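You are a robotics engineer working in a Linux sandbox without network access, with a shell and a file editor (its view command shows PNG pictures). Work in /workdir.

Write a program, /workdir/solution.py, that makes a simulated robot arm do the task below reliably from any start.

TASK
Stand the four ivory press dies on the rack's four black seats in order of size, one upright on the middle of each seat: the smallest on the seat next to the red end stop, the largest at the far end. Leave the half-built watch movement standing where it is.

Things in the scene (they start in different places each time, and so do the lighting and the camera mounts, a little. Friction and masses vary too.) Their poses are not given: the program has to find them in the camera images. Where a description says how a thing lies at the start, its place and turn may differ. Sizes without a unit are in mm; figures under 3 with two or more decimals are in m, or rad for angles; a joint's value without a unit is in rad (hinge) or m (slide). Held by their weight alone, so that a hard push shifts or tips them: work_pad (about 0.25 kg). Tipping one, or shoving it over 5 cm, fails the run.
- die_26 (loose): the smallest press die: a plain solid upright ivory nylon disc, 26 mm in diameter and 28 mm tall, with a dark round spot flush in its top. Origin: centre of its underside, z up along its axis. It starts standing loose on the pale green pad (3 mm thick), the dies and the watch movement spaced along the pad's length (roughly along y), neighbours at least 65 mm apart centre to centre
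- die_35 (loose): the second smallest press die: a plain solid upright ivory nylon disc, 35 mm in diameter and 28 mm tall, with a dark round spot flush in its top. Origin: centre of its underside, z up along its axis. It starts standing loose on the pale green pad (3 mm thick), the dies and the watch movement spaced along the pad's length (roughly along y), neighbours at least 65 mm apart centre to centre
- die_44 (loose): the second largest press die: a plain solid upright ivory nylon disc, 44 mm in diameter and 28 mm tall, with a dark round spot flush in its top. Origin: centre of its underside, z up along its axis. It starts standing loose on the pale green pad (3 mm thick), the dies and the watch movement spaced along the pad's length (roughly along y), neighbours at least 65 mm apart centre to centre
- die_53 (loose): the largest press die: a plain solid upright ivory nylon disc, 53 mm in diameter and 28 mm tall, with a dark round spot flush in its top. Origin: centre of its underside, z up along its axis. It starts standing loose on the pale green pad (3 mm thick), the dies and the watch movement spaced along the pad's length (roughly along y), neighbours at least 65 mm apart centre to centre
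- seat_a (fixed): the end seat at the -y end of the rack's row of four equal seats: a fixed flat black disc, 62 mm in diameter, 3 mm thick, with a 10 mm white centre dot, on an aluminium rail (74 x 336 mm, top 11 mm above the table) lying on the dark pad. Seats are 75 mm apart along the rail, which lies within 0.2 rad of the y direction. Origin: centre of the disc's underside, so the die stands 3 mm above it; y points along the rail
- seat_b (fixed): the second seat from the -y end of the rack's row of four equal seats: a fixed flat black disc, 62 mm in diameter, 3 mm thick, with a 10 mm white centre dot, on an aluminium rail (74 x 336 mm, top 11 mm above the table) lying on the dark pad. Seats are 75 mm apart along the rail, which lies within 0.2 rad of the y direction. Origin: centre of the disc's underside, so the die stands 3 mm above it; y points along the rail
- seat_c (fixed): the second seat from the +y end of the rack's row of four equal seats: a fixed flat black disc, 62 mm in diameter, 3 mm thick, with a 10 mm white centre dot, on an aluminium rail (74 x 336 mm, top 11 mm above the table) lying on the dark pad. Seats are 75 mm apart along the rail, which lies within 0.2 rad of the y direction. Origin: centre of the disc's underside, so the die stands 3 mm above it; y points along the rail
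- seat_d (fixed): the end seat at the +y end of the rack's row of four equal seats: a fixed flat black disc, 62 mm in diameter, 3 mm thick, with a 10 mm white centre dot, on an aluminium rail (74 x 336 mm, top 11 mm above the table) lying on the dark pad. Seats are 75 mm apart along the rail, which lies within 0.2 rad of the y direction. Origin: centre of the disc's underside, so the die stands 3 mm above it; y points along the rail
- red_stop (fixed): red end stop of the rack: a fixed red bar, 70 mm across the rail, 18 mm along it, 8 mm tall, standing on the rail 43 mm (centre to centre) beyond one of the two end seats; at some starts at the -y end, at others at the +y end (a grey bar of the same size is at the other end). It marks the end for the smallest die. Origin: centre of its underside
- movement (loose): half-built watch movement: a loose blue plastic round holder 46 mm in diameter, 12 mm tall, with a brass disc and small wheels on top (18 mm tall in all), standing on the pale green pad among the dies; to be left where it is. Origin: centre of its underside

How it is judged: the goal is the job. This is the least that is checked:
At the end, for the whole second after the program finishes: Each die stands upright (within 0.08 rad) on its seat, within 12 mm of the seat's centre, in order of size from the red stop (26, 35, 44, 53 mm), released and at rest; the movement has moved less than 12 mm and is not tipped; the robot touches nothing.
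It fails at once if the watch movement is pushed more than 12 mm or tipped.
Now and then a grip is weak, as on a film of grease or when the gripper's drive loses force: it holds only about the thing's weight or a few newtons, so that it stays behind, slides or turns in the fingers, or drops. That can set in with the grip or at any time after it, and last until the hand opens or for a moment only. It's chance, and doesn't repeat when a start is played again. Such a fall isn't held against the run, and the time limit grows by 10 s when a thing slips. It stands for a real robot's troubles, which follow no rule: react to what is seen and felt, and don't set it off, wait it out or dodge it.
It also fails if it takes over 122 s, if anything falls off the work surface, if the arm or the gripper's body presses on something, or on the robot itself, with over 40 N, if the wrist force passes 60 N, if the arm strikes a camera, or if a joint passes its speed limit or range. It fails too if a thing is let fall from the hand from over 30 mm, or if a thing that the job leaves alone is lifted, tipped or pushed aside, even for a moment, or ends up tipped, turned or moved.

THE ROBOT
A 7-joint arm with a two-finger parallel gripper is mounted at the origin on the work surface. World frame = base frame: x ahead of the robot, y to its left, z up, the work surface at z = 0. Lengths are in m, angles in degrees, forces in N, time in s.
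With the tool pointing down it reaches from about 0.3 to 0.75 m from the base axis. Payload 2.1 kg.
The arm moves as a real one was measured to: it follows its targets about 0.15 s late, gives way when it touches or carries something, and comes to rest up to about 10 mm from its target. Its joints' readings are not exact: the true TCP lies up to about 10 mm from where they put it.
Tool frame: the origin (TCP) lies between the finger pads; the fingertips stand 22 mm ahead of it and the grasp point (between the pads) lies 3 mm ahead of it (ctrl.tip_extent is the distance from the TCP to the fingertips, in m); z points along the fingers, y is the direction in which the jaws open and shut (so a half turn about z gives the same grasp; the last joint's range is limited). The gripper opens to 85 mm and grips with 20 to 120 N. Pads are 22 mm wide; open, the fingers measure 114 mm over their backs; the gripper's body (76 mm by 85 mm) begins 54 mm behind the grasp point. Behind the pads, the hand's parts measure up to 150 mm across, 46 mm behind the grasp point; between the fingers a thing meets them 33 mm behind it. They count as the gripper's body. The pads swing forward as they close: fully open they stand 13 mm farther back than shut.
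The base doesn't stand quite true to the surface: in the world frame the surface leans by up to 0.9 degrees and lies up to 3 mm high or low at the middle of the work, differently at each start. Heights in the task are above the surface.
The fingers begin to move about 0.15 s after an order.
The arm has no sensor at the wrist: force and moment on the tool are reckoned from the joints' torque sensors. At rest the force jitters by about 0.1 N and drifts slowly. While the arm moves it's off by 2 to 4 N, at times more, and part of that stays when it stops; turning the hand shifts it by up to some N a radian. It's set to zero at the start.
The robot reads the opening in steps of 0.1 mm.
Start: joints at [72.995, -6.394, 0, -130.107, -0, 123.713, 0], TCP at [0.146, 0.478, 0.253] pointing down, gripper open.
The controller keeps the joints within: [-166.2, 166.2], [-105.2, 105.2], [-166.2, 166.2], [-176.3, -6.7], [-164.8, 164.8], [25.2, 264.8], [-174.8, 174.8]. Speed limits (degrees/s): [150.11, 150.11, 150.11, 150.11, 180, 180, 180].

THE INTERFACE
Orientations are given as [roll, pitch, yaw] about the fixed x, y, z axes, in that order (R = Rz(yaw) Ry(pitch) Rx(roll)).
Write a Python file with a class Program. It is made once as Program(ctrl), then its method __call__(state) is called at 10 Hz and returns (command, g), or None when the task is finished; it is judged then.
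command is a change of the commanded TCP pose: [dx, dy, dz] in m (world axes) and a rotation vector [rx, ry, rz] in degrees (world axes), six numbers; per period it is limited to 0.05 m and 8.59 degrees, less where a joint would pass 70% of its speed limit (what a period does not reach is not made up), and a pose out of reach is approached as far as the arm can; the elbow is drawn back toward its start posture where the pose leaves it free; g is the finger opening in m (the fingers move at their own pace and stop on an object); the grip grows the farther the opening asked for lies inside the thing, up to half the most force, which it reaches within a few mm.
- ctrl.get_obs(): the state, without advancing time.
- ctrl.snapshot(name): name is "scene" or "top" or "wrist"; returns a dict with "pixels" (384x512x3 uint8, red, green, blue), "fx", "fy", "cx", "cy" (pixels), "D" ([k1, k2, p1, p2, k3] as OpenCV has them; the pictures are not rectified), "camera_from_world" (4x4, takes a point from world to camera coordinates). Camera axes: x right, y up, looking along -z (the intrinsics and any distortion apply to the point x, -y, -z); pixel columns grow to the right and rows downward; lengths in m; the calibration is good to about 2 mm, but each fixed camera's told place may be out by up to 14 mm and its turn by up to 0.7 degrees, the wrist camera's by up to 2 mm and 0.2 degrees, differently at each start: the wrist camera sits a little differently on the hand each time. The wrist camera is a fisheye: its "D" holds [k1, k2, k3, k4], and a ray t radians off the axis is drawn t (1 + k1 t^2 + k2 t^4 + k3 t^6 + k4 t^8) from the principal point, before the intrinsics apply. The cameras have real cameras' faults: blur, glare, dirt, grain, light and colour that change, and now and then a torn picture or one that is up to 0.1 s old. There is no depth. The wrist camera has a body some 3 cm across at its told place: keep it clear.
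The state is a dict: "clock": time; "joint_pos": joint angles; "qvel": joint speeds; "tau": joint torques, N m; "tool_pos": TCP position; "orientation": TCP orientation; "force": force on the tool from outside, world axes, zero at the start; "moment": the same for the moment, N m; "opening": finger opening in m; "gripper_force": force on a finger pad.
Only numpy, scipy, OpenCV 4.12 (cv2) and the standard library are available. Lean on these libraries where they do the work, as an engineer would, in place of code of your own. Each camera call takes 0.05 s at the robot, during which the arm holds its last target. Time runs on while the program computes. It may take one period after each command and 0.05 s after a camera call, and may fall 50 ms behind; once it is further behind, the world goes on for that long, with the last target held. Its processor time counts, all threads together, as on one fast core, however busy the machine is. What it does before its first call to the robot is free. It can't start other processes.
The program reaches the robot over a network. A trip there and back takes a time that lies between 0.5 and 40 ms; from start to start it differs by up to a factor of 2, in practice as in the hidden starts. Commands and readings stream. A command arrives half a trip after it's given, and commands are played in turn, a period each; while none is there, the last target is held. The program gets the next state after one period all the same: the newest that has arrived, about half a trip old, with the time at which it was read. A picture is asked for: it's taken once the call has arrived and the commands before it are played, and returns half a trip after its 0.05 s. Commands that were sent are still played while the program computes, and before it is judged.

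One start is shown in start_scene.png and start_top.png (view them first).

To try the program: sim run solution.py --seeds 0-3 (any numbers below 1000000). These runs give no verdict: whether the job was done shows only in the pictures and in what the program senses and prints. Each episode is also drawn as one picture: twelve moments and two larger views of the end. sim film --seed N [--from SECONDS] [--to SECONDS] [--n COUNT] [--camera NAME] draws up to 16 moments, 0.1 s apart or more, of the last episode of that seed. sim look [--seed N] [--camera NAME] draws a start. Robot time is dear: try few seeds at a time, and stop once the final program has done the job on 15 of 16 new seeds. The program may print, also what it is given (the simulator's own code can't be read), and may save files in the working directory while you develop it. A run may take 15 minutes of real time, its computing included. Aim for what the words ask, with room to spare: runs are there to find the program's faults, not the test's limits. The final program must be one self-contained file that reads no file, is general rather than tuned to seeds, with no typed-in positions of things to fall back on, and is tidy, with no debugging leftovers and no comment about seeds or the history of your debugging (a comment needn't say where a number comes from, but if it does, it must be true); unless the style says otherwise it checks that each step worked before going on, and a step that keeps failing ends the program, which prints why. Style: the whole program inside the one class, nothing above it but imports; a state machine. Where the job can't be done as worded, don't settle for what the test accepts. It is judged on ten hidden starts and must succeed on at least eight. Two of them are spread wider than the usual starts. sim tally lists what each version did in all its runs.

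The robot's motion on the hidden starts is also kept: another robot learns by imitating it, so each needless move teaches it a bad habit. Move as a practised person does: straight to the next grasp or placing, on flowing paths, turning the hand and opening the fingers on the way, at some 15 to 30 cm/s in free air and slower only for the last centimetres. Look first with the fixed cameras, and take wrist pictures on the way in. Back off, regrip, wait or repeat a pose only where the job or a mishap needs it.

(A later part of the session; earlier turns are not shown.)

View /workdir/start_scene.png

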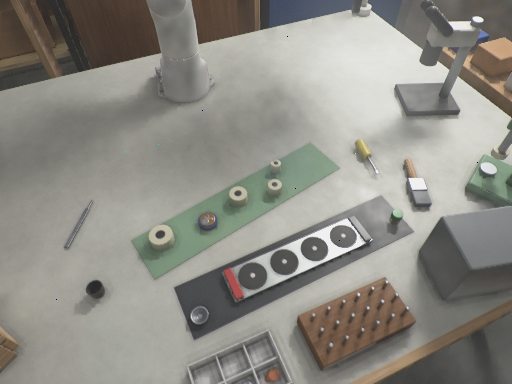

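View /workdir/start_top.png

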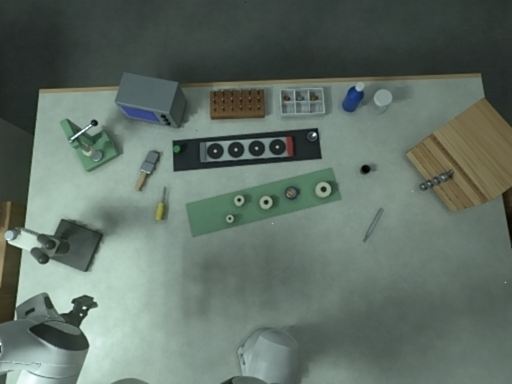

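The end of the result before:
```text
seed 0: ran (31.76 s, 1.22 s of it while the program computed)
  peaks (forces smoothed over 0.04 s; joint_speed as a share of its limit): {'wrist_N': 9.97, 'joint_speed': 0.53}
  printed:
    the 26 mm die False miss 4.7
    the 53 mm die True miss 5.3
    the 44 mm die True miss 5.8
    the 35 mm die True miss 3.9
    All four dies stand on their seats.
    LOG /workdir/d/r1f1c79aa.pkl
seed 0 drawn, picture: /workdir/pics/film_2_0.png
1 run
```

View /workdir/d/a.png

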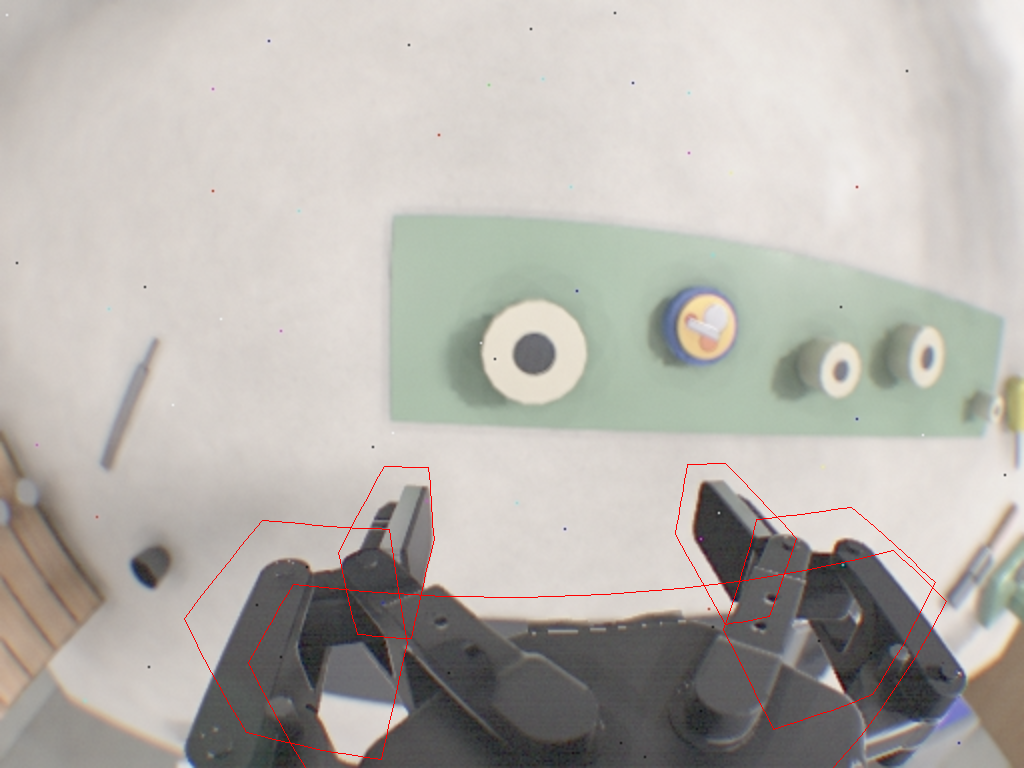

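```bash
cd /workdir; cat > an.py <<'E'
import pickle,sys,numpy as np,cv2,glob,os
np.set_printoptions(precision=1,suppress=True,linewidth=220)
f=sys.argv[1]; L=pickle.load(open(glob.glob('d/r%s*.pkl'%f)[0],'rb'))
t0,t1=(float(sys.argv[3]),float(sys.argv[4])) if len(sys.argv)>3 else (0,999)
if 't' in sys.argv[2]:
  for k in L['ticks']:
    s=k['st']
    if t0<=s['clock']<=t1: print('%.2f'%s['clock'],k['state'],k['die'],'p',s['tool_pos']*1e3,'e',None if k['goal'] is None else (s['tool_pos']-k['goal'])*1e3,'b',k['bias'][:3]*1e3,'o',np.array([s['orientation'][0]%360-180,*s['orientation'][1:]]),'Fz %.1f'%s['force'][2],'op %.1f %.0f'%(s['opening']*1e3,s['gripper_force']),'cpu%d'%(k['cpu']*1e3))
if 'm' in sys.argv[2]:
  last=None
  for i,die,held,e,f,v,_ in L['meas']:
    n,d,o,st,dd=L['snaps'][i]
    if not t0<=o['clock']<=t1: continue
    if i!=last: print('#%d %.2f'%(i,o['clock']),st,dd,'tcp',o['tool_pos']*1e3,'v',v*1e3); last=i
    print('    ',die,'H' if die is not None and die==held else ' ',e*1e3,None if f is None else ((f[0]-e)*1e3,np.sqrt(np.diag(f[1]))*1e3))
if 'i' in sys.argv[2]:
  T=[]
  for i,(n,d,o,st,dd) in enumerate(L['snaps']):
    if t0<=o['clock']<=t1:
        im=d['pixels'][...,::-1].copy();cv2.putText(im,'#%d %.1f %s %s'%(i,o['clock'],st,dd),(5,20),0,.7,(0,0,255),2);T.append(im)
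  T=T[:16];T+=[T[0]*0]*(-len(T)%4)
  cv2.imwrite('d/a.png',np.vstack([np.hstack(T[i:i+4]) for i in range(0,len(T),4)]))
E
python3 an.py 1f1c t 0 17; python3 an.py 1f1c mi 0 40 | sed 's/array//g'
```

View /workdir/d/a.png

View /workdir/pics/film_2_0.png

```text
0.00 reach 0 p [146.1 477.6 253. ] e [-311.9  147.6  221.6] b [0. 0. 0.] o [-0.  0. 73.] Fz 0.0 op 85.4 0 cpu247
0.40 reach 0 p [146.1 477.6 253. ] e [-311.9  147.6  221.6] b [-0.  0. -0.] o [ 0.  0. 73.] Fz 0.1 op 85.4 0 cpu1
0.50 reach 0 p [146.1 477.6 253. ] e [-311.9  147.6  221.6] b [-0.  0. -0.] o [-0.  0. 73.] Fz -0.0 op 85.4 0 cpu0
0.60 reach 0 p [146.5 477.4 252.9] e [-311.5  147.4  221.6] b [-0.3  0.2  0.1] o [ 0.   0.1 72.9] Fz -0.5 op 85.4 0 cpu0
0.70 reach 0 p [150.1 475.6 252.1] e [-307.9  145.6  220.8] b [-1.3  0.6  0.2] o [ 0.   0.2 72.6] Fz -0.8 op 85.4 0 cpu1
0.80 reach 0 p [160.5 470.  249.8] e [-297.5  140.   218.5] b [-2.3  0.8  0.4] o [ 0.1  0.4 72.2] Fz -0.4 op 85.4 0 cpu1
0.90 reach 0 p [178.6 460.  246.2] e [-279.4  130.   214.9] b [-3.   0.4  0.7] o [ 0.3  0.9 72.2] Fz -1.3 op 85.4 0 cpu1
1.00 reach 0 p [202.8 447.5 241.5] e [-255.2  117.5  210.2] b [-3.  -0.4  1.3] o [ 0.5  1.  72.5] Fz -0.9 op 85.4 0 cpu1
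1.10 reach 0 p [228.9 434.4 235.4] e [-229.1  104.4  204.1] b [-2.6 -1.6  1.9] o [ 0.6  0.8 73.3] Fz -1.0 op 82.0 0 cpu1
1.20 reach 0 p [253.2 422.5 228. ] e [-204.8   92.5  196.6] b [-2.2 -2.8  2.4] o [ 0.7  0.6 74.5] Fz -0.9 op 68.6 0 cpu1
1.30 reach 0 p [275.5 412.2 219.5] e [-182.5   82.2  188.1] b [-2.4 -3.6  2.7] o [ 0.7  0.4 76. ] Fz 0.3 op 54.1 0 cpu1
1.40 reach 0 p [297.2 402.2 209.9] e [-160.8   72.2  178.6] b [-2.9 -4.2  2.8] o [ 0.5  0.2 77.8] Fz -0.9 op 52.1 0 cpu1
1.50 reach 0 p [318.9 391.2 199.3] e [-139.1   61.2  168. ] b [-3.7 -5.   2.6] o [ 0.2  0.1 79.7] Fz -0.6 op 51.9 0 cpu1
1.60 reach 0 p [341.5 379.7 188.9] e [-116.5   49.7  157.5] b [-4.4 -6.   2.6] o [-0.2  0.1 81.7] Fz -1.6 op 51.9 0 cpu0
1.70 reach 0 p [364.5 368.4 178.3] e [-91.7  39.3 148.9] b [-4.8 -7.2  3. ] o [-0.7  0.3 83.7] Fz -0.0 op 51.9 0 cpu37
1.87 reach 0 p [397.8 353.6 158.4] e [-58.5  24.5 129. ] b [-5.4 -8.2  3.6] o [-0.7  0.5 86.3] Fz -1.9 op 51.9 0 cpu1
1.97 reach 0 p [409.3 350.1 147.7] e [-46.9  21.  118.3] b [-4.8 -8.6  3. ] o [-0.6  0.5 87.5] Fz -0.1 op 51.9 0 cpu1
2.07 reach 0 p [422.1 344.8 134.2] e [-31.2  17.2 102.9] b [-6.1 -8.1  4.2] o [-0.5  0.5 88.7] Fz -1.3 op 51.9 0 cpu31
2.23 reach 0 p [443.5 332.6 106.4] e [-9.9  4.9 75.2] b [-5.9 -9.1  4.2] o [-0.3  0.7 89.9] Fz -1.6 op 51.9 0 cpu0
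2.33 reach 0 p [449.1 331.1  94.8] e [-4.3  3.5 63.5] b [-4.9 -9.5  2.5] o [-0.1  0.8 90.4] Fz -1.3 op 51.9 0 cpu1
2.43 reach 0 p [451.6 331.   84.3] e [ 1.9  3.2 50.2] b [-5.  -8.7  2.6] o [-0.   0.7 90.7] Fz 0.9 op 51.9 0 cpu20
2.60 reach 0 p [453.1 330.1  67.7] e [ 3.4  2.3 33.5] b [-5.1 -8.2  2.4] o [ 0.1  0.6 91. ] Fz -1.5 op 51.9 0 cpu0
2.70 reach 0 p [453.1 330.5  62.3] e [ 3.4  2.7 28.1] b [-4.8 -7.6  1.6] o [ 0.1  0.6 91. ] Fz -1.1 op 51.9 0 cpu0
2.80 reach 0 p [452.5 331.3  57.9] e [ 2.8  3.5 23.7] b [-4.3 -6.6  2. ] o [ 0.2  0.5 91. ] Fz -0.2 op 51.9 0 cpu0
2.90 reach 0 p [452.1 331.5  52.8] e [ 2.4  3.7 18.6] b [-3.9 -5.8  2.5] o [ 0.2  0.4 91. ] Fz 0.1 op 51.9 0 cpu1
3.00 reach 0 p [451.9 330.8  47. ] e [ 2.1  3.  12.9] b [-3.4 -5.2  2.7] o [ 0.2  0.4 90.9] Fz -0.6 op 51.9 0 cpu0
3.10 grip 0 p [451.6 329.8  41.3] e [1.9 2.  7.2] b [-3.  -4.9  2.7] o [ 0.2  0.3 90.8] Fz -0.7 op 51.9 0 cpu0
3.20 grip 0 p [451.3 329.1  36.7] e [1.6 1.3 2.5] b [-2.7 -4.6  2.4] o [ 0.2  0.3 90.7] Fz -0.5 op 51.9 0 cpu1
3.30 grip 0 p [451.1 328.9  33.8] e [ 1.4  1.1 -0.4] b [-2.4 -4.4  2.1] o [ 0.2  0.2 90.7] Fz -0.0 op 48.5 0 cpu0
3.40 grip 0 p [452.8 329.6  33.8] e [ 3.   1.8 -0.4] b [-1.5 -3.9  2.1] o [-0.1 -0.1 90.6] Fz 5.6 op 33.8 3 cpu0
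3.50 carry 0 p [454.8 330.1  34.7] e [-226.9  462.2  -10. ] b [-1.5 -3.9  2.1] o [-0.4 -0.4 90.5] Fz 2.3 op 23.1 60 cpu1
3.60 carry 0 p [454.8 330.1  34.6] e [-226.9  462.2  -10. ] b [ 0.1 -3.2  2.3] o [-0.3 -0.5 90.4] Fz 6.3 op 23.1 62 cpu1
3.70 carry 0 p [454.8 330.1  34.7] e [-226.9  462.3   -9.9] b [ 1.3 -2.6  1.9] o [-0.3 -0.6 90.4] Fz 2.2 op 23.1 60 cpu1
3.80 carry 0 p [454.6 331.1  35.6] e [-227.1  463.3   -9. ] b [ 2.3 -1.8 -0.4] o [-0.3 -0.7 90.4] Fz -1.7 op 23.1 59 cpu1
3.90 carry 0 p [456.1 334.   41.8] e [-225.6  466.2   -2.8] b [ 3.8  0.2 -4. ] o [-0.7 -1.1 90.5] Fz -2.8 op 23.1 59 cpu1
4.00 carry 0 p [458.9 333.7  55.2] e [-222.8  465.8   10.6] b [ 5.3  3.4 -6.7] o [-1.  -1.6 90.3] Fz -1.6 op 23.1 59 cpu1
4.10 carry 0 p [464.1 323.7  72.3] e [-217.6  455.8   27.7] b [ 6.3  6.6 -7.6] o [-1.  -1.8 89.6] Fz -1.8 op 23.1 59 cpu1
4.20 carry 0 p [473.3 301.2  89.2] e [-208.4  433.3   44.5] b [ 7.4  8.4 -7.1] o [-0.9 -1.6 89.1] Fz 0.0 op 23.1 59 cpu0
4.30 carry 0 p [484.6 270.3 102.6] e [-197.1  402.5   58. ] b [ 8.5  7.9 -5.8] o [-0.8 -1.3 88.7] Fz -2.8 op 23.1 59 cpu1
4.40 carry 0 p [495.1 239.  111.1] e [-186.6  371.2   66.5] b [ 9.1  5.9 -4.5] o [-0.6 -1.  88.6] Fz -1.4 op 23.1 59 cpu1
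4.50 carry 0 p [504.4 212.2 115.4] e [-177.3  344.4   70.7] b [ 8.8  3.9 -3.7] o [-0.5 -0.9 88.6] Fz -0.4 op 23.1 59 cpu1
4.60 carry 0 p [513.1 189.3 116.9] e [-168.6  321.5   72.3] b [ 7.7  2.7 -3.6] o [-0.5 -0.7 88.8] Fz -0.5 op 23.1 59 cpu0
4.70 carry 0 p [522.  167.5 118.6] e [-159.7  299.7   74. ] b [ 5.8  2.2 -3.8] o [-0.6 -0.6 89.1] Fz -0.0 op 23.1 59 cpu1
4.80 carry 0 p [532.7 144.9 123. ] e [-149.1  277.1   78.4] b [ 3.7  1.9 -3.1] o [-0.7 -0.6 89.3] Fz -1.6 op 23.1 59 cpu1
4.90 carry 0 p [544.7 120.6 128.7] e [-137.   252.8   84.1] b [ 1.8  1.5 -1.4] o [-0.9 -0.5 89.5] Fz -1.2 op 23.1 59 cpu1
5.00 carry 0 p [557.7  95.2 132.5] e [-124.   227.4   87.9] b [0.  0.8 0.7] o [-1.1 -0.3 89.6] Fz -1.5 op 23.1 59 cpu1
5.10 carry 0 p [571.   69.8 133. ] e [-110.7  202.    88.3] b [-1.5 -0.   2.4] o [-1.1  0.1 89.8] Fz -0.3 op 23.1 59 cpu0
5.20 carry 0 p [584.4  45.  130.7] e [-97.3 177.2  86. ] b [-2.8 -0.8  3.3] o [-1.   0.6 90. ] Fz -1.2 op 23.1 59 cpu1
5.30 carry 0 p [597.9  20.6 127.2] e [-83.8 152.8  82.5] b [-3.9 -1.5  3.6] o [-0.8  1.  90.2] Fz -2.3 op 23.1 59 cpu1
5.40 carry 0 p [611.3  -3.7 123.7] e [-73.6 126.6  72. ] b [-4.7 -2.2  3.5] o [-0.6  1.4 90.3] Fz -2.3 op 23.1 59 cpu62
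5.62 carry 0 p [634.9 -47.5 116.5] e [-50.   82.8  64.9] b [-4.2 -5.1  2.6] o [-0.1  1.5 90.3] Fz -2.3 op 23.1 59 cpu1
5.72 carry 0 p [641.1 -52.3 115.5] e [-43.9  78.   63.8] b [-4.2 -5.1  1.7] o [ 0.1  1.5 90.5] Fz -0.7 op 23.1 59 cpu1
5.83 carry 0 p [651.3 -65.6 117.4] e [-33.3  68.6  66.4] b [-5.2 -2.5  2.2] o [-0.   1.6 90.6] Fz -1.1 op 23.1 59 cpu37
5.99 carry 0 p [665.5 -98.6 113.8] e [-19.1  35.6  62.9] b [-6.1 -3.1  3.2] o [ 0.1  1.4 90.3] Fz -0.1 op 23.1 59 cpu0
6.09 carry 0 p [ 670.5 -109.8  107.6] e [-14.1  24.4  56.7] b [-6.2 -4.4  2.9] o [ 0.3  1.2 90.3] Fz -3.0 op 23.1 59 cpu0
6.19 carry 0 p [ 676.2 -119.7  100.3] e [-6.3 14.  50.1] b [-6.6 -3.7  2.9] o [ 0.4  1.1 90.3] Fz 0.2 op 23.1 59 cpu26
6.36 carry 0 p [ 683.5 -131.5   85. ] e [ 1.   2.2 34.9] b [-6.6 -3.6  2.3] o [ 0.6  0.8 90.3] Fz -0.4 op 23.1 59 cpu0
6.46 carry 0 p [ 685.3 -132.5   78.1] e [ 2.8  1.2 28. ] b [-5.9 -3.6  0.9] o [ 0.8  0.6 90.4] Fz 0.5 op 23.1 59 cpu0
6.56 carry 0 p [ 684.7 -131.2   71.7] e [ 2.2  2.4 21.5] b [-5.6 -2.7  0.7] o [ 1.2  0.3 90.4] Fz -0.6 op 23.1 59 cpu0
6.66 carry 0 p [ 682.8 -130.    65.8] e [ 0.3  3.7 15.6] b [-5.9 -1.8  0.6] o [ 1.6 -0.1 90.4] Fz -0.2 op 23.1 59 cpu1
6.76 carry 0 p [ 681.1 -129.7   61.2] e [-1.4  4.  11. ] b [-6.4 -0.9  0.7] o [ 1.9 -0.4 90.3] Fz -0.8 op 23.1 59 cpu1
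6.86 set_down 0 p [ 680.3 -130.3   57.6] e [-2.2  3.4  7.4] b [-6.4 -0.9  0.7] o [ 2.  -0.6 90.2] Fz -1.0 op 23.1 59 cpu1
6.96 set_down 0 p [ 680.8 -131.2   54.5] e [-1.7  2.5  4.3] b [-6.4 -0.9  0.7] o [ 1.8 -0.7 90. ] Fz 0.3 op 23.1 59 cpu0
7.06 set_down 0 p [ 681.3 -131.4   52. ] e [-1.2  2.2  1.9] b [-6.4 -0.9  0.7] o [ 1.7 -0.9 90. ] Fz -0.6 op 23.1 59 cpu1
7.16 set_down 0 p [ 681.6 -130.8   50.5] e [-0.9  2.8  0.3] b [-6.4 -0.9  0.7] o [ 1.6 -1.1 89.9] Fz 0.7 op 23.1 59 cpu0
7.26 set_down 0 p [ 681.9 -130.1   49.6] e [-0.6  3.6 -0.6] b [-6.4 -0.9  0.7] o [ 1.5 -1.2 89.9] Fz -0.8 op 23.1 59 cpu1
7.36 set_down 0 p [ 682.  -129.5   48.8] e [-0.5  4.1 -1.4] b [-6.4 -0.9  0.7] o [ 1.5 -1.4 89.9] Fz -0.7 op 23.1 59 cpu0
7.46 set_down 0 p [ 682.1 -129.2   47.8] e [-0.4  4.4 -2.4] b [-6.4 -0.9  0.7] o [ 1.4 -1.5 89.9] Fz -1.1 op 23.1 59 cpu0
7.56 set_down 0 p [ 682.  -129.2   46.5] e [-0.5  4.4 -3.7] b [-6.4 -0.9  0.7] o [ 1.4 -1.6 89.9] Fz -0.1 op 23.1 59 cpu0
7.66 set_down 0 p [ 682.  -129.2   45.2] e [-0.6  4.4 -5. ] b [-6.4 -0.9  0.7] o [ 1.4 -1.6 90. ] Fz -0.7 op 23.1 59 cpu0
7.76 release 0 p [ 681.9 -129.2   43.9] e [-0.6  4.5 -6.3] b [-6.4 -0.9  0.7] o [ 1.4 -1.7 90.1] Fz -0.9 op 23.1 59 cpu0
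7.86 release 0 p [ 682.  -129.2   43.5] e [-0.5  4.4 -6.7] b [-6.4 -0.9  0.7] o [ 1.4 -1.7 90.2] Fz 3.3 op 23.1 62 cpu0
7.96 release 0 p [ 682.  -129.2   43.4] e [-0.5  4.4 -6.8] b [-6.4 -0.9  0.7] o [ 1.4 -1.7 90.3] Fz 0.3 op 26.7 0 cpu0
8.06 reach 3 p [ 682.  -129.2   42.7] e [271.9 -20.6  14.3] b [-6.4 -0.9  0.7] o [ 1.4 -1.7 90.4] Fz 0.3 op 41.4 0 cpu1
8.16 reach 3 p [ 682.  -129.2   42.3] e [272.  -20.6  13.8] b [-6.5  0.7  1.3] o [ 1.4 -1.7 90.5] Fz 0.1 op 46.0 0 cpu1
8.26 reach 3 p [ 682.1 -129.3   42.2] e [272.  -20.6  13.7] b [-6.6  1.7  1.6] o [ 1.3 -1.7 90.5] Fz 0.5 op 46.0 0 cpu1
8.36 reach 3 p [ 682.6 -130.    42.5] e [272.6 -21.4  14. ] b [-6.5  2.3  1.5] o [ 1.2 -1.6 90.6] Fz 0.6 op 46.0 0 cpu1
8.46 reach 3 p [ 684.9 -131.8   44.8] e [275.  -22.8  16.8] b [-5.7  2.6  0.1] o [ 0.9 -1.4 90.7] Fz -0.9 op 46.0 0 cpu29
8.62 reach 3 p [ 691.6 -134.7   58.4] e [281.8 -25.8  30.4] b [-2.3  2.  -2.7] o [-0.2 -0.9 90.9] Fz -1.8 op 46.0 0 cpu1
8.72 reach 3 p [ 692.6 -135.5   67.4] e [282.8 -26.6  39.5] b [ 1.8  1.3 -3.2] o [-0.7 -0.7 90.9] Fz -0.8 op 46.0 0 cpu0
8.82 reach 3 p [ 684.6 -135.5   75.7] e [274.7 -26.6  47.8] b [ 6.8  0.4 -4.9] o [-0.6 -0.7 90.8] Fz -1.9 op 46.0 0 cpu0
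8.93 reach 3 p [ 664.7 -134.4   84.7] e [254.9 -25.5  56.7] b [11.8 -0.6 -6.5] o [ 0.4 -0.8 90.7] Fz -0.1 op 46.0 0 cpu1
9.03 reach 3 p [ 635.4 -132.2   93.4] e [225.6 -23.2  65.5] b [15.  -1.7 -7.1] o [ 1.5 -1.  90.6] Fz -1.3 op 49.6 0 cpu1
9.12 reach 3 p [ 601.9 -128.9  100.3] e [192.  -19.9  72.3] b [15.  -2.4 -6.9] o [ 2.2 -1.1 90.4] Fz 0.6 op 63.9 0 cpu1
9.22 reach 3 p [ 566.7 -124.4  103.7] e [155.3 -17.9  73.6] b [15.  -2.5 -6.5] o [ 2.5 -1.1 90.4] Fz 1.5 op 77.7 0 cpu67
9.45 reach 3 p [ 506.1 -114.7  104.6] e [94.7 -8.3 74.5] b [10.2 -1.  -5.9] o [ 1.7 -0.8 90.6] Fz -0.5 op 78.9 0 cpu1
9.55 reach 3 p [ 494.8 -112.6  104.9] e [83.4 -6.1 74.8] b [ 7.4  0.2 -5.1] o [ 1.2 -0.7 90.7] Fz 0.5 op 78.9 0 cpu0
9.65 reach 3 p [ 476.5 -110.2   99.8] e [64.9 -7.  69.8] b [ 7.5  0.8 -5.4] o [ 1.3 -0.6 90.8] Fz 0.4 op 78.9 0 cpu50
9.81 reach 3 p [ 445.7 -108.1   90. ] e [34.2 -4.9 60. ] b [ 6.7  1.3 -6.1] o [ 1.2 -0.5 91.1] Fz 0.3 op 78.9 0 cpu1
9.91 reach 3 p [ 434.1 -106.7   87.3] e [22.5 -3.4 57.3] b [ 4.7  1.6 -6.5] o [ 0.8 -0.4 91.3] Fz 2.2 op 78.9 0 cpu1
10.01 reach 3 p [ 422.1 -104.3   82.8] e [ 9.4 -2.8 51.5] b [ 4.1  1.9 -6.1] o [ 0.6 -0.3 91.5] Fz -1.2 op 78.9 0 cpu16
10.18 reach 3 p [ 406.9 -101.7   72.3] e [-5.7 -0.2 41. ] b [ 2.2  2.5 -5. ] o [ 0.2 -0.1 91.7] Fz -1.7 op 78.9 0 cpu0
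10.28 reach 3 p [ 404.8 -101.2   69.8] e [-7.8  0.3 38.5] b [ 0.2  2.9 -3.7] o [-0.2  0.  91.8] Fz -0.4 op 78.9 0 cpu1
10.38 reach 3 p [ 404.9 -100.8   66.9] e [-7.8  0.7 35.6] b [-1.3  3.  -0.8] o [-0.6  0.1 91.9] Fz 1.1 op 78.9 0 cpu0
10.47 reach 3 p [ 405.5 -100.5   60.8] e [-7.2  1.  29.5] b [-2.9  3.3  1.9] o [-0.8  0.3 92. ] Fz 0.0 op 78.9 0 cpu0
10.57 reach 3 p [ 405.4 -100.2   52.2] e [-7.2  1.3 20.9] b [-4.5  3.7  3.4] o [-0.7  0.4 92.2] Fz 0.6 op 78.9 0 cpu1
10.68 reach 3 p [ 406.3 -100.4   43.5] e [-6.3  1.  12.2] b [-5.9  3.9  4. ] o [-0.6  0.5 92.3] Fz -0.1 op 78.9 0 cpu1
10.78 reach 3 p [ 408.4 -101.1   36.2] e [-4.3  0.3  4.9] b [-6.6  3.9  4. ] o [-0.5  0.5 92.3] Fz 0.7 op 78.9 0 cpu1
10.88 grip 3 p [ 410.8 -101.9   31.2] e [-1.8 -0.4 -0.1] b [-6.7  3.7  3.5] o [-0.4  0.5 92.4] Fz 0.2 op 78.9 0 cpu1
10.97 grip 3 p [ 412.9 -102.5   28.8] e [ 0.3 -1.  -2.5] b [-6.4  3.4  2.8] o [-0.3  0.5 92.4] Fz -1.5 op 78.9 0 cpu0
11.07 grip 3 p [ 414.7 -102.8   28.7] e [ 2.1 -1.3 -2.6] b [-5.8  3.1  2.2] o [-0.4  0.5 92.4] Fz -2.0 op 75.5 0 cpu1
11.18 grip 3 p [ 415.5 -102.8   29.1] e [ 2.9 -1.3 -2.2] b [-5.1  2.8  1.8] o [-0.5  0.5 92.4] Fz -1.9 op 61.6 0 cpu0
11.28 carry 3 p [ 416.5 -102.9   30. ] e [-257.8 -196.9  -14.4] b [-4.1  2.4  1.6] o [-0.6  0.5 92.5] Fz -2.1 op 50.2 63 cpu1
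11.38 carry 3 p [ 416.8 -102.9   30.1] e [-257.5 -196.9  -14.2] b [-3.1  2.1  1.3] o [-0.6  0.5 92.5] Fz -3.6 op 50.2 63 cpu1
11.47 carry 3 p [ 416.7 -102.8   30.1] e [-257.5 -196.9  -14.3] b [-2.2  1.8  0.5] o [-0.7  0.5 92.4] Fz -3.7 op 50.2 63 cpu1
11.57 carry 3 p [ 417.3 -102.9   30.9] e [-256.9 -196.9  -13.5] b [-1.1  1.5 -2.1] o [-0.8  0.5 92.4] Fz -4.4 op 50.2 63 cpu0
11.68 carry 3 p [ 419.9 -103.    36.8] e [-254.4 -197.    -7.5] b [ 0.7  1.  -6.1] o [-1.1  0.6 92.5] Fz -4.6 op 50.2 63 cpu1
11.78 carry 3 p [ 424.4 -101.2   49.9] e [-249.9 -195.2    5.5] b [ 2.4  0.2 -9. ] o [-1.4  0.5 92.7] Fz -4.1 op 50.2 63 cpu1
11.88 carry 3 p [432.7 -95.2  67.9] e [-241.5 -189.2   23.6] b [ 3.3 -1.1 -9.7] o [-1.6  0.4 93.3] Fz -2.3 op 50.2 63 cpu1
11.97 carry 3 p [445.9 -82.8  87.1] e [-228.4 -176.9   42.7] b [ 3.3 -2.2 -8.2] o [-1.9  0.2 93.6] Fz -2.2 op 50.2 63 cpu0
12.07 carry 3 p [462.9 -64.3 102.9] e [-211.3 -158.3   58.5] b [ 2.5 -2.2 -5.4] o [-2.1  0.1 93.8] Fz -1.3 op 50.2 63 cpu1
12.18 carry 3 p [480.4 -43.5 114.1] e [-193.8 -137.6   69.8] b [ 0.8 -0.9 -1.6] o [-2.2 -0.1 93.8] Fz -3.4 op 50.2 63 cpu1
12.28 carry 3 p [498.9 -24.5 120.3] e [-175.3 -118.5   75.9] b [-1.5  0.7  2.2] o [-2.1 -0.4 93.6] Fz -0.4 op 50.2 63 cpu1
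12.38 carry 3 p [519.6  -8.4 121. ] e [-154.7 -102.4   76.6] b [-3.8  1.9  4.9] o [-2.  -0.7 93.3] Fz 0.3 op 50.2 63 cpu1
12.47 carry 3 p [542.4   5.7 118. ] e [-131.8  -88.3   73.6] b [-5.7  2.4  6.3] o [-1.7 -0.8 93.1] Fz -0.5 op 50.2 63 cpu1
12.57 carry 3 p [566.6  19.8 113.4] e [-109.9  -77.    75.5] b [-7.   2.5  6.5] o [-1.4 -0.9 92.9] Fz -1.3 op 50.2 63 cpu91
12.82 carry 3 p [611.8  49.1 100.9] e [-64.6 -47.7  63. ] b [-4.9  4.3  3.7] o [-0.3 -1.1 92.6] Fz -1.6 op 50.2 63 cpu1
12.93 carry 3 p [619.   51.7  97.9] e [-59.2 -40.7  54.3] b [-4.6  3.8  1.9] o [ 0.  -1.  92.4] Fz -2.3 op 50.2 63 cpu68
13.15 carry 3 p [645.5  74.5  94.5] e [-32.8 -18.   51. ] b [-4.4  4.5  1.9] o [ 0.1 -1.  92.4] Fz -2.1 op 50.2 63 cpu1
13.25 carry 3 p [651.4  78.2  91.6] e [-26.9 -14.2  48.1] b [-4.5  5.   1. ] o [ 0.3 -1.  92.4] Fz -3.7 op 50.2 63 cpu1
13.35 carry 3 p [660.9  81.9  90.9] e [-18.   -9.7  46.9] b [-5.5  4.2  1.2] o [ 0.2 -1.  92.3] Fz -0.4 op 50.2 63 cpu58
13.57 carry 3 p [675.7  90.9  79.3] e [-3.1 -0.7 35.3] b [-5.2  4.4  0.7] o [ 0.4 -0.9 92.3] Fz -1.7 op 50.2 63 cpu1
13.67 carry 3 p [678.2  91.4  73.8] e [-0.7 -0.2 29.7] b [-4.8  4.4 -0.2] o [ 0.6 -0.8 92.2] Fz -1.2 op 50.2 63 cpu1
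13.77 carry 3 p [679.2  90.9  67.8] e [ 0.3 -0.6 23.7] b [-4.8  4.  -0.1] o [ 0.8 -0.7 92.2] Fz -2.3 op 50.2 63 cpu1
13.87 carry 3 p [678.2  90.2  61.1] e [-0.7 -1.3 17.1] b [-5.1  3.7 -0.2] o [ 1.3 -0.5 92.2] Fz -0.1 op 50.2 63 cpu0
13.97 carry 3 p [676.7  89.9  55.4] e [-2.2 -1.6 11.3] b [-5.7  3.3 -0.4] o [ 1.7 -0.4 92.2] Fz -0.5 op 50.2 63 cpu1
14.07 set_down 3 p [675.6  90.1  51.1] e [-3.3 -1.4  7. ] b [-5.7  3.3 -0.4] o [ 2.  -0.3 92.2] Fz -1.4 op 50.2 63 cpu1
14.17 set_down 3 p [675.3  90.5  48. ] e [-3.6 -1.1  3.9] b [-5.7  3.3 -0.4] o [ 2.1 -0.1 92.2] Fz -0.4 op 50.2 63 cpu1
14.27 set_down 3 p [675.6  90.6  45.8] e [-3.2 -0.9  1.8] b [-5.7  3.3 -0.4] o [ 2.  -0.  92.2] Fz -0.9 op 50.2 63 cpu0
14.37 set_down 3 p [676.2  90.5  45.4] e [-2.7 -1.   1.3] b [-5.7  3.3 -0.4] o [ 2.   0.  92.2] Fz -1.0 op 50.2 63 cpu1
14.47 set_down 3 p [676.4  90.2  45.2] e [-2.5 -1.3  1.1] b [-5.7  3.3 -0.4] o [ 1.9  0.1 92.2] Fz 0.3 op 50.2 63 cpu1
14.57 set_down 3 p [676.5  90.1  45.1] e [-2.4 -1.4  1.1] b [-5.7  3.3 -0.4] o [ 1.9  0.2 92.2] Fz 1.6 op 50.2 63 cpu0
14.67 release 3 p [676.6  90.1  45. ] e [-2.3 -1.4  1. ] b [-5.7  3.3 -0.4] o [ 1.9  0.2 92.3] Fz 2.4 op 50.2 63 cpu0
14.77 release 3 p [676.7  90.1  45. ] e [-2.2 -1.5  1. ] b [-5.7  3.3 -0.4] o [ 1.8  0.3 92.3] Fz 3.2 op 50.2 63 cpu0
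14.87 release 3 p [676.7  90.   44.7] e [-2.2 -1.6  0.7] b [-5.7  3.3 -0.4] o [ 1.8  0.3 92.3] Fz 0.4 op 53.8 0 cpu1
14.97 reach 2 p [676.4  89.4  42.3] e [262.  -93.9   8.5] b [-5.7  3.3 -0.4] o [ 1.9  0.4 92.3] Fz -0.2 op 68.0 0 cpu1
15.07 reach 2 p [676.4  89.   40.3] e [262.  -94.4   6.5] b [-6.6  2.4  0.4] o [ 1.9  0.5 92.3] Fz 0.1 op 73.0 0 cpu1
15.17 reach 2 p [676.7  88.9  40. ] e [262.4 -94.4   6.3] b [-7.   1.8  0.8] o [ 1.9  0.5 92.3] Fz 0.4 op 73.0 0 cpu1
15.27 reach 2 p [677.9  89.3  41. ] e [263.5 -94.    7.2] b [-7.   1.4  1. ] o [ 1.7  0.5 92.3] Fz -0.0 op 73.0 0 cpu1
15.37 reach 2 p [680.9  90.4  43.7] e [266.6 -93.1   9.5] b [-6.2  1.3 -0.1] o [ 1.3  0.5 92.4] Fz -2.4 op 73.0 0 cpu47
15.53 reach 2 p [688.   92.7  56.8] e [273.7 -90.8  22.5] b [-2.7  1.5 -2.8] o [ 0.1  0.4 92.5] Fz -2.1 op 73.0 0 cpu1
15.63 reach 2 p [689.   94.5  65.3] e [274.6 -89.   31.1] b [ 1.4  1.8 -3.4] o [-0.5  0.4 92.5] Fz -2.0 op 73.0 0 cpu1
15.73 reach 2 p [681.4  98.5  74. ] e [267.  -85.   39.7] b [ 6.5  1.9 -5.2] o [-0.4  0.5 92.6] Fz -1.4 op 73.0 0 cpu0
15.83 reach 2 p [662.3 106.2  83.8] e [248.  -77.3  49.6] b [11.7  2.3 -6.8] o [ 0.2  0.6 92.7] Fz -0.0 op 73.0 0 cpu1
15.93 reach 2 p [632.9 116.2  93.7] e [218.6 -67.3  59.4] b [15.   3.  -7.2] o [ 1.4  0.9 92.8] Fz -1.4 op 70.5 0 cpu1
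16.03 reach 2 p [599.3 126.4 101.9] e [185.  -57.1  67.6] b [15.   4.  -6.8] o [ 2.2  1.1 92.9] Fz -0.5 op 70.0 0 cpu0
16.13 reach 2 p [565.1 135.1 106.7] e [151.6 -49.5  73.1] b [15.   4.6 -6.1] o [ 2.4  1.3 92.9] Fz -0.3 op 70.0 0 cpu94
16.38 reach 2 p [506.2 145.4 109. ] e [ 92.7 -39.1  75.4] b [ 9.3  4.2 -5.2] o [ 1.5  1.2 92.8] Fz -0.5 op 70.0 0 cpu0
16.48 reach 2 p [497.6 144.6 108.6] e [ 84.1 -39.9  75. ] b [ 6.9  2.2 -4.4] o [ 1.1  1.2 92.6] Fz 0.1 op 70.0 0 cpu1
16.57 reach 2 p [480.  151.2 103. ] e [ 64.8 -36.9  68.7] b [ 7.4  0.1 -4.7] o [ 1.2  1.1 92.6] Fz -0.4 op 70.0 0 cpu67
16.80 reach 2 p [441.8 173.4  92.5] e [ 26.5 -14.8  58.3] b [ 4.3  1.4 -5.7] o [ 0.7  1.  92.9] Fz -2.8 op 70.0 0 cpu1
16.90 reach 2 p [437.3 173.8  92.7] e [ 22.1 -14.3  58.5] b [ 3.2  0.9 -5.5] o [ 0.4  0.9 92.7] Fz 0.3 op 70.0 0 cpu1
17.00 reach 2 p [428.4 177.3  88.8] e [22.9 -9.4 53.3] b [ 3.6 -0.7 -4.7] o [ 0.3  0.8 92.6] Fz 0.5 op 70.0 0 cpu24
#1 1.77 reach 0 tcp [379.2 361.7 170.6] v [ 230.5 -112.3 -105.7]
     0   [458. 330.  31.] (([-0.1, -1.3, -3.6]), ([1.7, 1.1, 4.8]))
     1   [426.  96.  31.] None
     2   [416. 190.  31.] (([ 2.2, -7.3, -2.9]), ([1.1, 1.8, 3.9]))
#2 2.13 reach 0 tcp [431.7 339.5 123. ] v [ 128.4  -52.7 -135. ]
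     0   [456.3 329.1  29.1] (([-4.6, -1.8,  4.4]), ([0.7, 1.2, 3.7]))
     1   [425.5  92.7  29.8] None
     2   [416.6 183.9  29.9] (([-3.4, -1. ,  1.4]), ([0.8, 1.5, 3.2]))
#3 2.50 reach 0 tcp [452.5 330.6  77.1] v [  24.7   -1.  -104.3]
     0   [453.4 327.7  30.9] (([-3.9, -1. ,  6.1]), ([0.7, 1.3, 2.8]))
     1   [423.2  91.5  30.7] None
     2   [414.7 182.9  30.2] (([-4.5,  1. ,  3.8]), ([1.1, 1.3, 2.5]))
#4 5.47 carry 0 tcp [620.1 -19.8 121.7] v [ 134.5 -242.7  -34.5]
     0 H [620.1 -22.1 121. ] None
     3   [411.7 -99.9  32.9] (([ 0.3, -8.6, -1.8]), ([3.2, 1. , 3.1]))
     None   [ 681.7 -134.4   15.9] (([ 4.3, -0.5,  8.5]), ([1.1, 1.1, 3.4]))
     None   [681.7 -59.4  15.9] (([ 1.1, -0.4,  8.8]), ([1.1, 0.8, 3.4]))
     None   [681.7  15.6  15.9] (([-0.2,  2.1, -1.3]), ([ 2.6,  4.1, 10.4]))
     None   [681.7  90.6  15.9] None
#5 5.89 carry 0 tcp [658.  -79.2 117.5] v [ 102.  -132.8   19.2]
     0 H [658.  -81.5 116.8] None
     None   [ 684.9 -132.5   22.9] (([-0.7, -4.3, -0.4]), ([0.7, 0.7, 3.2]))
     None   [681.8 -57.6  22.9] (([-0.3, -2.1, -7.3]), ([0.9, 3.4, 9.7]))
     None   [678.7  17.3  22.9] None
     None   [675.6  92.3  22.9] None
#6 6.26 carry 0 tcp [ 679.7 -125.7   94.3] v [ 57.3 -99.2 -73.5]
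     0 H [ 679.7 -127.9   93.6] None
     None   [ 684.6 -136.4   22.2] (([-2.3,  0. , -3. ]), ([0.7, 1. , 3. ]))
     None   [681.6 -61.5  22.2] None
     None   [678.5  13.5  22.2] None
#7 8.53 reach 3 tcp [ 687.6 -133.2   48.7] v [ 22.3 -18.1  22.6]
     0   [ 682.  -131.4   41.9] None
     None   [ 682.5 -135.9   21.4] (([-1.3,  2.1, -5.9]), ([1.2, 3.2, 6.3]))
     None   [679.5 -60.9  21.4] None
#8 9.29 reach 3 tcp [ 543.9 -121.1  104.2] v [-351.3   44.9   34.8]
     0   [ 681.7 -131.6   41.7] None
     3   [ 409.8 -109.    30.9] (([2.3, 2.7, 2.5]), ([2.7, 1.6, 2.9]))
     None   [ 682.2 -136.3   20.7] None
     None   [679.3 -61.3  20.7] None
     None   [676.3  13.6  20.7] None
#9 9.71 reach 3 tcp [ 464.2 -109.3   95.7] v [-182.9   23.2  -50.9]
     0   [ 682.  -130.4   42.2] (([15.7,  8.4, -5.4]), ([4.3, 1.6, 3.8]))
     3   [ 411.4 -106.4   33.1] (([2.1, 3.3, 1.2]), ([1.3, 1.3, 2.6]))
     None   [ 682.4 -134.9   21.1] (([ 2.5,  5.2, -2.7]), ([7.9, 2.4, 8.3]))
     None   [679.5 -59.9  21.1] None
#10 10.07 reach 3 tcp [ 414.5 -102.9   78.5] v [-120.1   24.1  -45. ]
     3   [ 411.6 -103.3   33. ] (([2.7, 2.1, 2.2]), ([0.7, 1.2, 2.3]))
#11 12.64 carry 3 tcp [582.8  29.9 110.4] v [241.4 141.3 -45.7]
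     3 H [582.6  31.3 114.8] (([-14.5,  -7.2,   5.9]), ([0.5, 1.9, 2.6]))
     0   [ 688.5 -123.6   44.3] None
     1   [418.8  94.6  35. ] None
     None   [ 682.9 -129.3   20.7] (([ 8. , -4.3, -5.2]), ([4.3, 3.5, 9.2]))
     None   [680.  -54.3  20.7] (([ 4.4, -2.6,  1.6]), ([1.5, 0.7, 3.1]))
     None   [677.1  20.6  20.7] (([ 2.8, -3.9,  3.6]), ([1.5, 1.2, 3.1]))
     None   [674.2  95.6  20.7] (([ 7.2,  1.2, -8.3]), ([4.2, 6.5, 9.7]))
#12 12.99 carry 3 tcp [627.9  57.3  97.8] v [ 71.9  25.5 -30. ]
     3 H [628.1  52.3 108.4] (([-9.8,  3.7, -4.8]), ([0.7, 2.2, 3.1]))
     0   [ 691.5 -126.5   44.4] None
     None   [ 686.4 -132.8   20.6] (([ 2.9, -2.1, -2. ]), ([2.1, 4.7, 8.4]))
     None   [683.2 -57.9  20.6] (([ 2.4, -0.3,  1.6]), ([0.9, 0.8, 2.6]))
     None   [679.9  17.1  20.6] (([ 2.3, -0.2,  1.4]), ([0.8, 0.8, 2.7]))
     None   [676.6  92.   20.6] (([ 2.9,  0.3, -1.6]), ([2. , 4.9, 8.7]))
#13 13.42 carry 3 tcp [667.1  85.2  89. ] v [94.7 36.8 -7.1]
     3 H [667.2  84.3  94.8] None
     0   [ 692.9 -126.8   45.1] None
     None   [ 688.  -133.2   21.4] None
     None   [684.8 -58.2  21.4] (([ 1.1, -1.2,  0.6]), ([0.6, 1.1, 2.6]))
     None   [681.5  16.7  21.4] (([ 1.2, -0.9, -0.1]), ([0.6, 0.6, 2.5]))
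     None   [678.3  91.6  21.4] (([ 1.4, -0.3, -0.7]), ([0.8, 3.7, 8.8]))
#14 15.43 reach 2 tcp [684.   91.3  47.7] v [30.2 10.8 27.7]
     3   [676.6  88.6  48.1] (([-2.9,  3.7,  3.2]), ([0.6, 1.2, 1.7]))
     None   [ 688.5 -134.1   21.9] None
     None   [685.3 -59.2  21.9] (([0.1, 0.4, 1.6]), ([0.6, 1.2, 2.1]))
     None   [682.1  15.8  21.9] (([ 0. ,  0.4, -0.2]), ([0.5, 0.5, 1.9]))
     None   [678.9  90.7  21.9] None
#15 16.19 reach 2 tcp [545.9 139.3 107.7] v [-341.8   86.8   47.9]
     1   [423.2  90.8  36.5] (([-11.5,  -1.6,  -9. ]), ([3. , 0.9, 3.3]))
     2   [414.3 183.5  35.8] None
     3   [673.7  92.   51. ] None
     None   [ 688.5 -134.    22.4] None
     None   [685.3 -59.   22.4] None
     None   [682.1  15.9  22.4] (([-0.6,  3.5,  3.2]), ([1.5, 1. , 3. ]))
     None   [678.9  90.8  22.4] None
#16 16.64 reach 2 tcp [465.7 159.5  98.3] v [-175.3   66.1  -56.5]
     1   [416.2  88.3  31.5] (([ 0.3,  3.8, -2.5]), ([1.5, 0.7, 3.1]))
     2   [413.5 184.6  35.1] None
     3   [674.3  93.9  51.5] (([ 9.4,  6.3, -2.4]), ([2.9, 0.8, 2.7]))
     None   [686.2 -56.7  23.2] (([-4.4,  7.6,  4.6]), ([2.9, 2.2, 3.1]))
     None   [683.   18.2  23.2] (([-0.5,  5.2,  1.3]), ([2.8, 1.2, 3. ]))
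     None   [679.8  93.1  23.2] None
#17 17.07 reach 2 tcp [421.3 180.8  84.3] v [-89.4  34.8 -39.1]
     1   [417.7  91.2  30.8] (([1.8, 2. , 1.5]), ([0.7, 0.6, 2.6]))
     2   [415.2 188.2  35.7] (([-10.4,  -1. ,   0.8]), ([0.9, 1.3, 2.5]))
#18 19.63 carry 2 tcp [587.1  77.4 116.1] v [ 251.2 -113.1  -39.2]
     2 H [587.1  75.7 117.7] None
     0   [ 694.1 -121.4   48. ] None
     1   [419.4  92.5  31.8] (([-8.2, -1.4, -4.3]), ([3.1, 1.6, 3.6]))
     3   [677.9  99.1  54.8] (([-1.5, -4.6, -2.1]), ([1.5, 1.4, 2.9]))
     None   [ 690.6 -126.9   24.3] (([ 2.5, -9.5, -7.8]), ([ 4.7,  6.5, 10.2]))
     None   [687.4 -51.9  24.3] (([-0.9, -5.1,  0.1]), ([1.5, 1.2, 3.1]))
     None   [684.3  23.   24.3] (([-2.3, -5.1,  2.2]), ([1.5, 0.7, 3.2]))
     None   [681.1  97.9  24.3] (([-6. , -7.4, 11.8]), ([3.9, 3.4, 9.6]))
#19 19.99 carry 2 tcp [633.6  55.6 106.3] v [ 66.  -12.3 -18.7]
     2 H [633.7  53.9 107.8] None
     0   [ 692.7 -125.4   48.2] None
     3   [676.5  94.4  54.2] None
     None   [ 689.8 -131.3   25. ] (([-0. , -5.5, -7.2]), ([2. , 5.3, 9. ]))
     None   [686.6 -56.4  25. ] (([-0.9, -2.8, -1.6]), ([0.8, 0.9, 2.7]))
     None   [683.4  18.5  25. ] (([-0.9, -2.4, -2.5]), ([0.8, 0.7, 2.8]))
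     None   [680.2  93.5  25. ] None
#20 20.42 carry 2 tcp [670.9  25.7  96.2] v [ 82.3 -53.2 -36.6]
     2 H [671.   24.   97.8] None
     0   [ 692.3 -127.1   47.2] (([-6.4, -8. , -0.9]), ([0.6, 1.6, 2.9]))
     3   [676.1  92.7  53.3] None
     None   [ 689.3 -133.4   23.7] (([-2. , -3.7, -4.3]), ([0.7, 4. , 8.4]))
     None   [686.1 -58.5  23.7] (([-2. , -2. , -2.5]), ([0.6, 0.6, 2.7]))
     None   [682.9  16.4  23.7] (([-1.7, -1. , -4.4]), ([0.6, 1. , 3.3]))
     None   [679.7  91.4  23.7] None
#21 22.73 reach 1 tcp [686.1  18.   48.9] v [31.2 -3.7 27.2]
     0   [ 686.  -133.1   48.9] None
     2   [678.7  16.6  45. ] (([-3. ,  1.7,  4.9]), ([0.7, 1.3, 1.9]))
     None   [ 687.4 -134.7   23. ] (([-1.6, -1. , -3. ]), ([1. , 3.4, 6.1]))
     None   [684.3 -59.8  23. ] (([-1.3,  0.2, -1.9]), ([0.5, 0.5, 1.9]))
     None   [681.1  15.1  23. ] (([-1.4,  2. , -6. ]), ([1.2, 3.1, 6.4]))
     None   [677.9  90.1  23. ] None
#22 23.56 reach 1 tcp [544.4  56.2 106.4] v [-347.7   84.1   48.4]
     0   [ 685.5 -133.2   48.4] None
     1   [414.   85.9  30.4] (([1.3, 3. , 1.9]), ([3.4, 2.2, 3.6]))
     2   [676.1  18.8  49.2] None
     3   [673.8  91.2  52.3] None
     None   [ 686.9 -134.8   22.2] (([  4.2,  -3.8, -15.9]), ([4.7, 5.2, 9.8]))
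     None   [683.8 -59.8  22.2] None
     None   [680.6  15.1  22.2] None
     None   [677.5  90.   22.2] None
#23 24.01 reach 1 tcp [465.7  72.   94.6] v [-172.9   48.9  -64.9]
     1   [415.4  89.1  29.8] None
     2   [676.3  21.1  48. ] (([11.5,  4.1, -0.5]), ([3. , 0.9, 2.7]))
     None   [ 686.9 -132.3   20.6] (([ 2. ,  2.5, -1.1]), ([7.9, 5.1, 8.3]))
     None   [683.8 -57.3  20.6] (([0.2, 4.1, 2.4]), ([2.8, 1.1, 2.9]))
     None   [680.7  17.6  20.6] None
     None   [677.6  92.5  20.6] None
#24 24.43 reach 1 tcp [421.6  86.7  79.2] v [-97.4  23.9 -42.2]
     1   [416.4  91.6  30.1] (([1.7, 2.4, 5. ]), ([0.8, 1.4, 2.6]))
#25 26.90 carry 1 tcp [579.2   0.5 114.8] v [ 255.3 -108.4  -43.1]
     1 H [579.2  -0.7 116.6] None
     0   [ 686.9 -125.9   49.6] (([  9.6,  -9.7, -15.9]), ([2.7, 1.8, 4.6]))
     2   [679.4  25.2  52.8] (([10.4, -7.2, -5.2]), ([1.8, 1.5, 3. ]))
     3   [675.3  98.6  53.4] None
     None   [ 687.  -127.5   22. ] None
     None   [683.9 -52.5  22. ] (([ 7.7, -8. ,  0.9]), ([1.7, 0.7, 3.2]))
     None   [680.8  22.4  22. ] (([ 7.3, -8. , -0.6]), ([4.6, 3.4, 9.5]))
     None   [677.8  97.3  22. ] None
#26 27.24 carry 1 tcp [629.6 -21.4 101.4] v [ 85.6 -27.7 -32. ]
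     1 H [629.6 -22.5 103.3] None
     0   [ 683.7 -129.1   42.5] (([ 2.9, -3.3,  3.6]), ([1. , 0.9, 2.9]))
     2   [679.5  21.8  50.7] None
     3   [674.1  96.1  50.8] None
     None   [ 686.5 -130.7   20.8] (([ 0.7, -4.7, -2.6]), ([2. , 2. , 8.4]))
     None   [683.4 -55.8  20.8] (([-0.3, -3.4,  1. ]), ([0.8, 0.7, 2.8]))
     None   [680.3  19.2  20.8] (([  1.6,  -0.3, -10.3]), ([ 2.5,  5.1, 10.8]))
     None   [677.3  94.1  20.8] None
#27 27.66 carry 1 tcp [670.1 -50.4  93.8] v [ 91.6 -59.3 -26.1]
     1 H [670.1 -51.6  95.7] None
     0   [ 686.2 -132.3   43. ] (([-2.6, -0.4,  4.3]), ([0.5, 0.6, 2.8]))
     2   [680.3  19.   51.1] None
     None   [ 686.2 -133.8   21.1] (([-1.2, -2.5, -3.8]), ([0.6, 1. , 8.3]))
     None   [683.1 -58.9  21.1] (([-1.2, -1.4, -1.2]), ([0.6, 1. , 3. ]))
     None   [680.   16.   21.1] None
     None   [676.9  91.   21.1] None
#28 29.92 withdraw 1 tcp [684.9 -58.3  45.2] v [21.6 -4.1 17. ]
     0   [ 684.  -132.7   45.1] (([-2. ,  1.1,  3. ]), ([0.6, 0.4, 1.8]))
     1   [679.2 -58.7  43.4] (([-1. , -4.7, 13.6]), ([0.8, 1.6, 2.4]))
     None   [ 685.  -135.2   21.4] (([-1.6, -0. , -2.3]), ([1. , 0.5, 5.9]))
     None   [681.9 -60.3  21.4] (([-1.4,  1.6, -4. ]), ([1.2, 3.1, 6.2]))
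     None   [678.8  14.6  21.4] None
```

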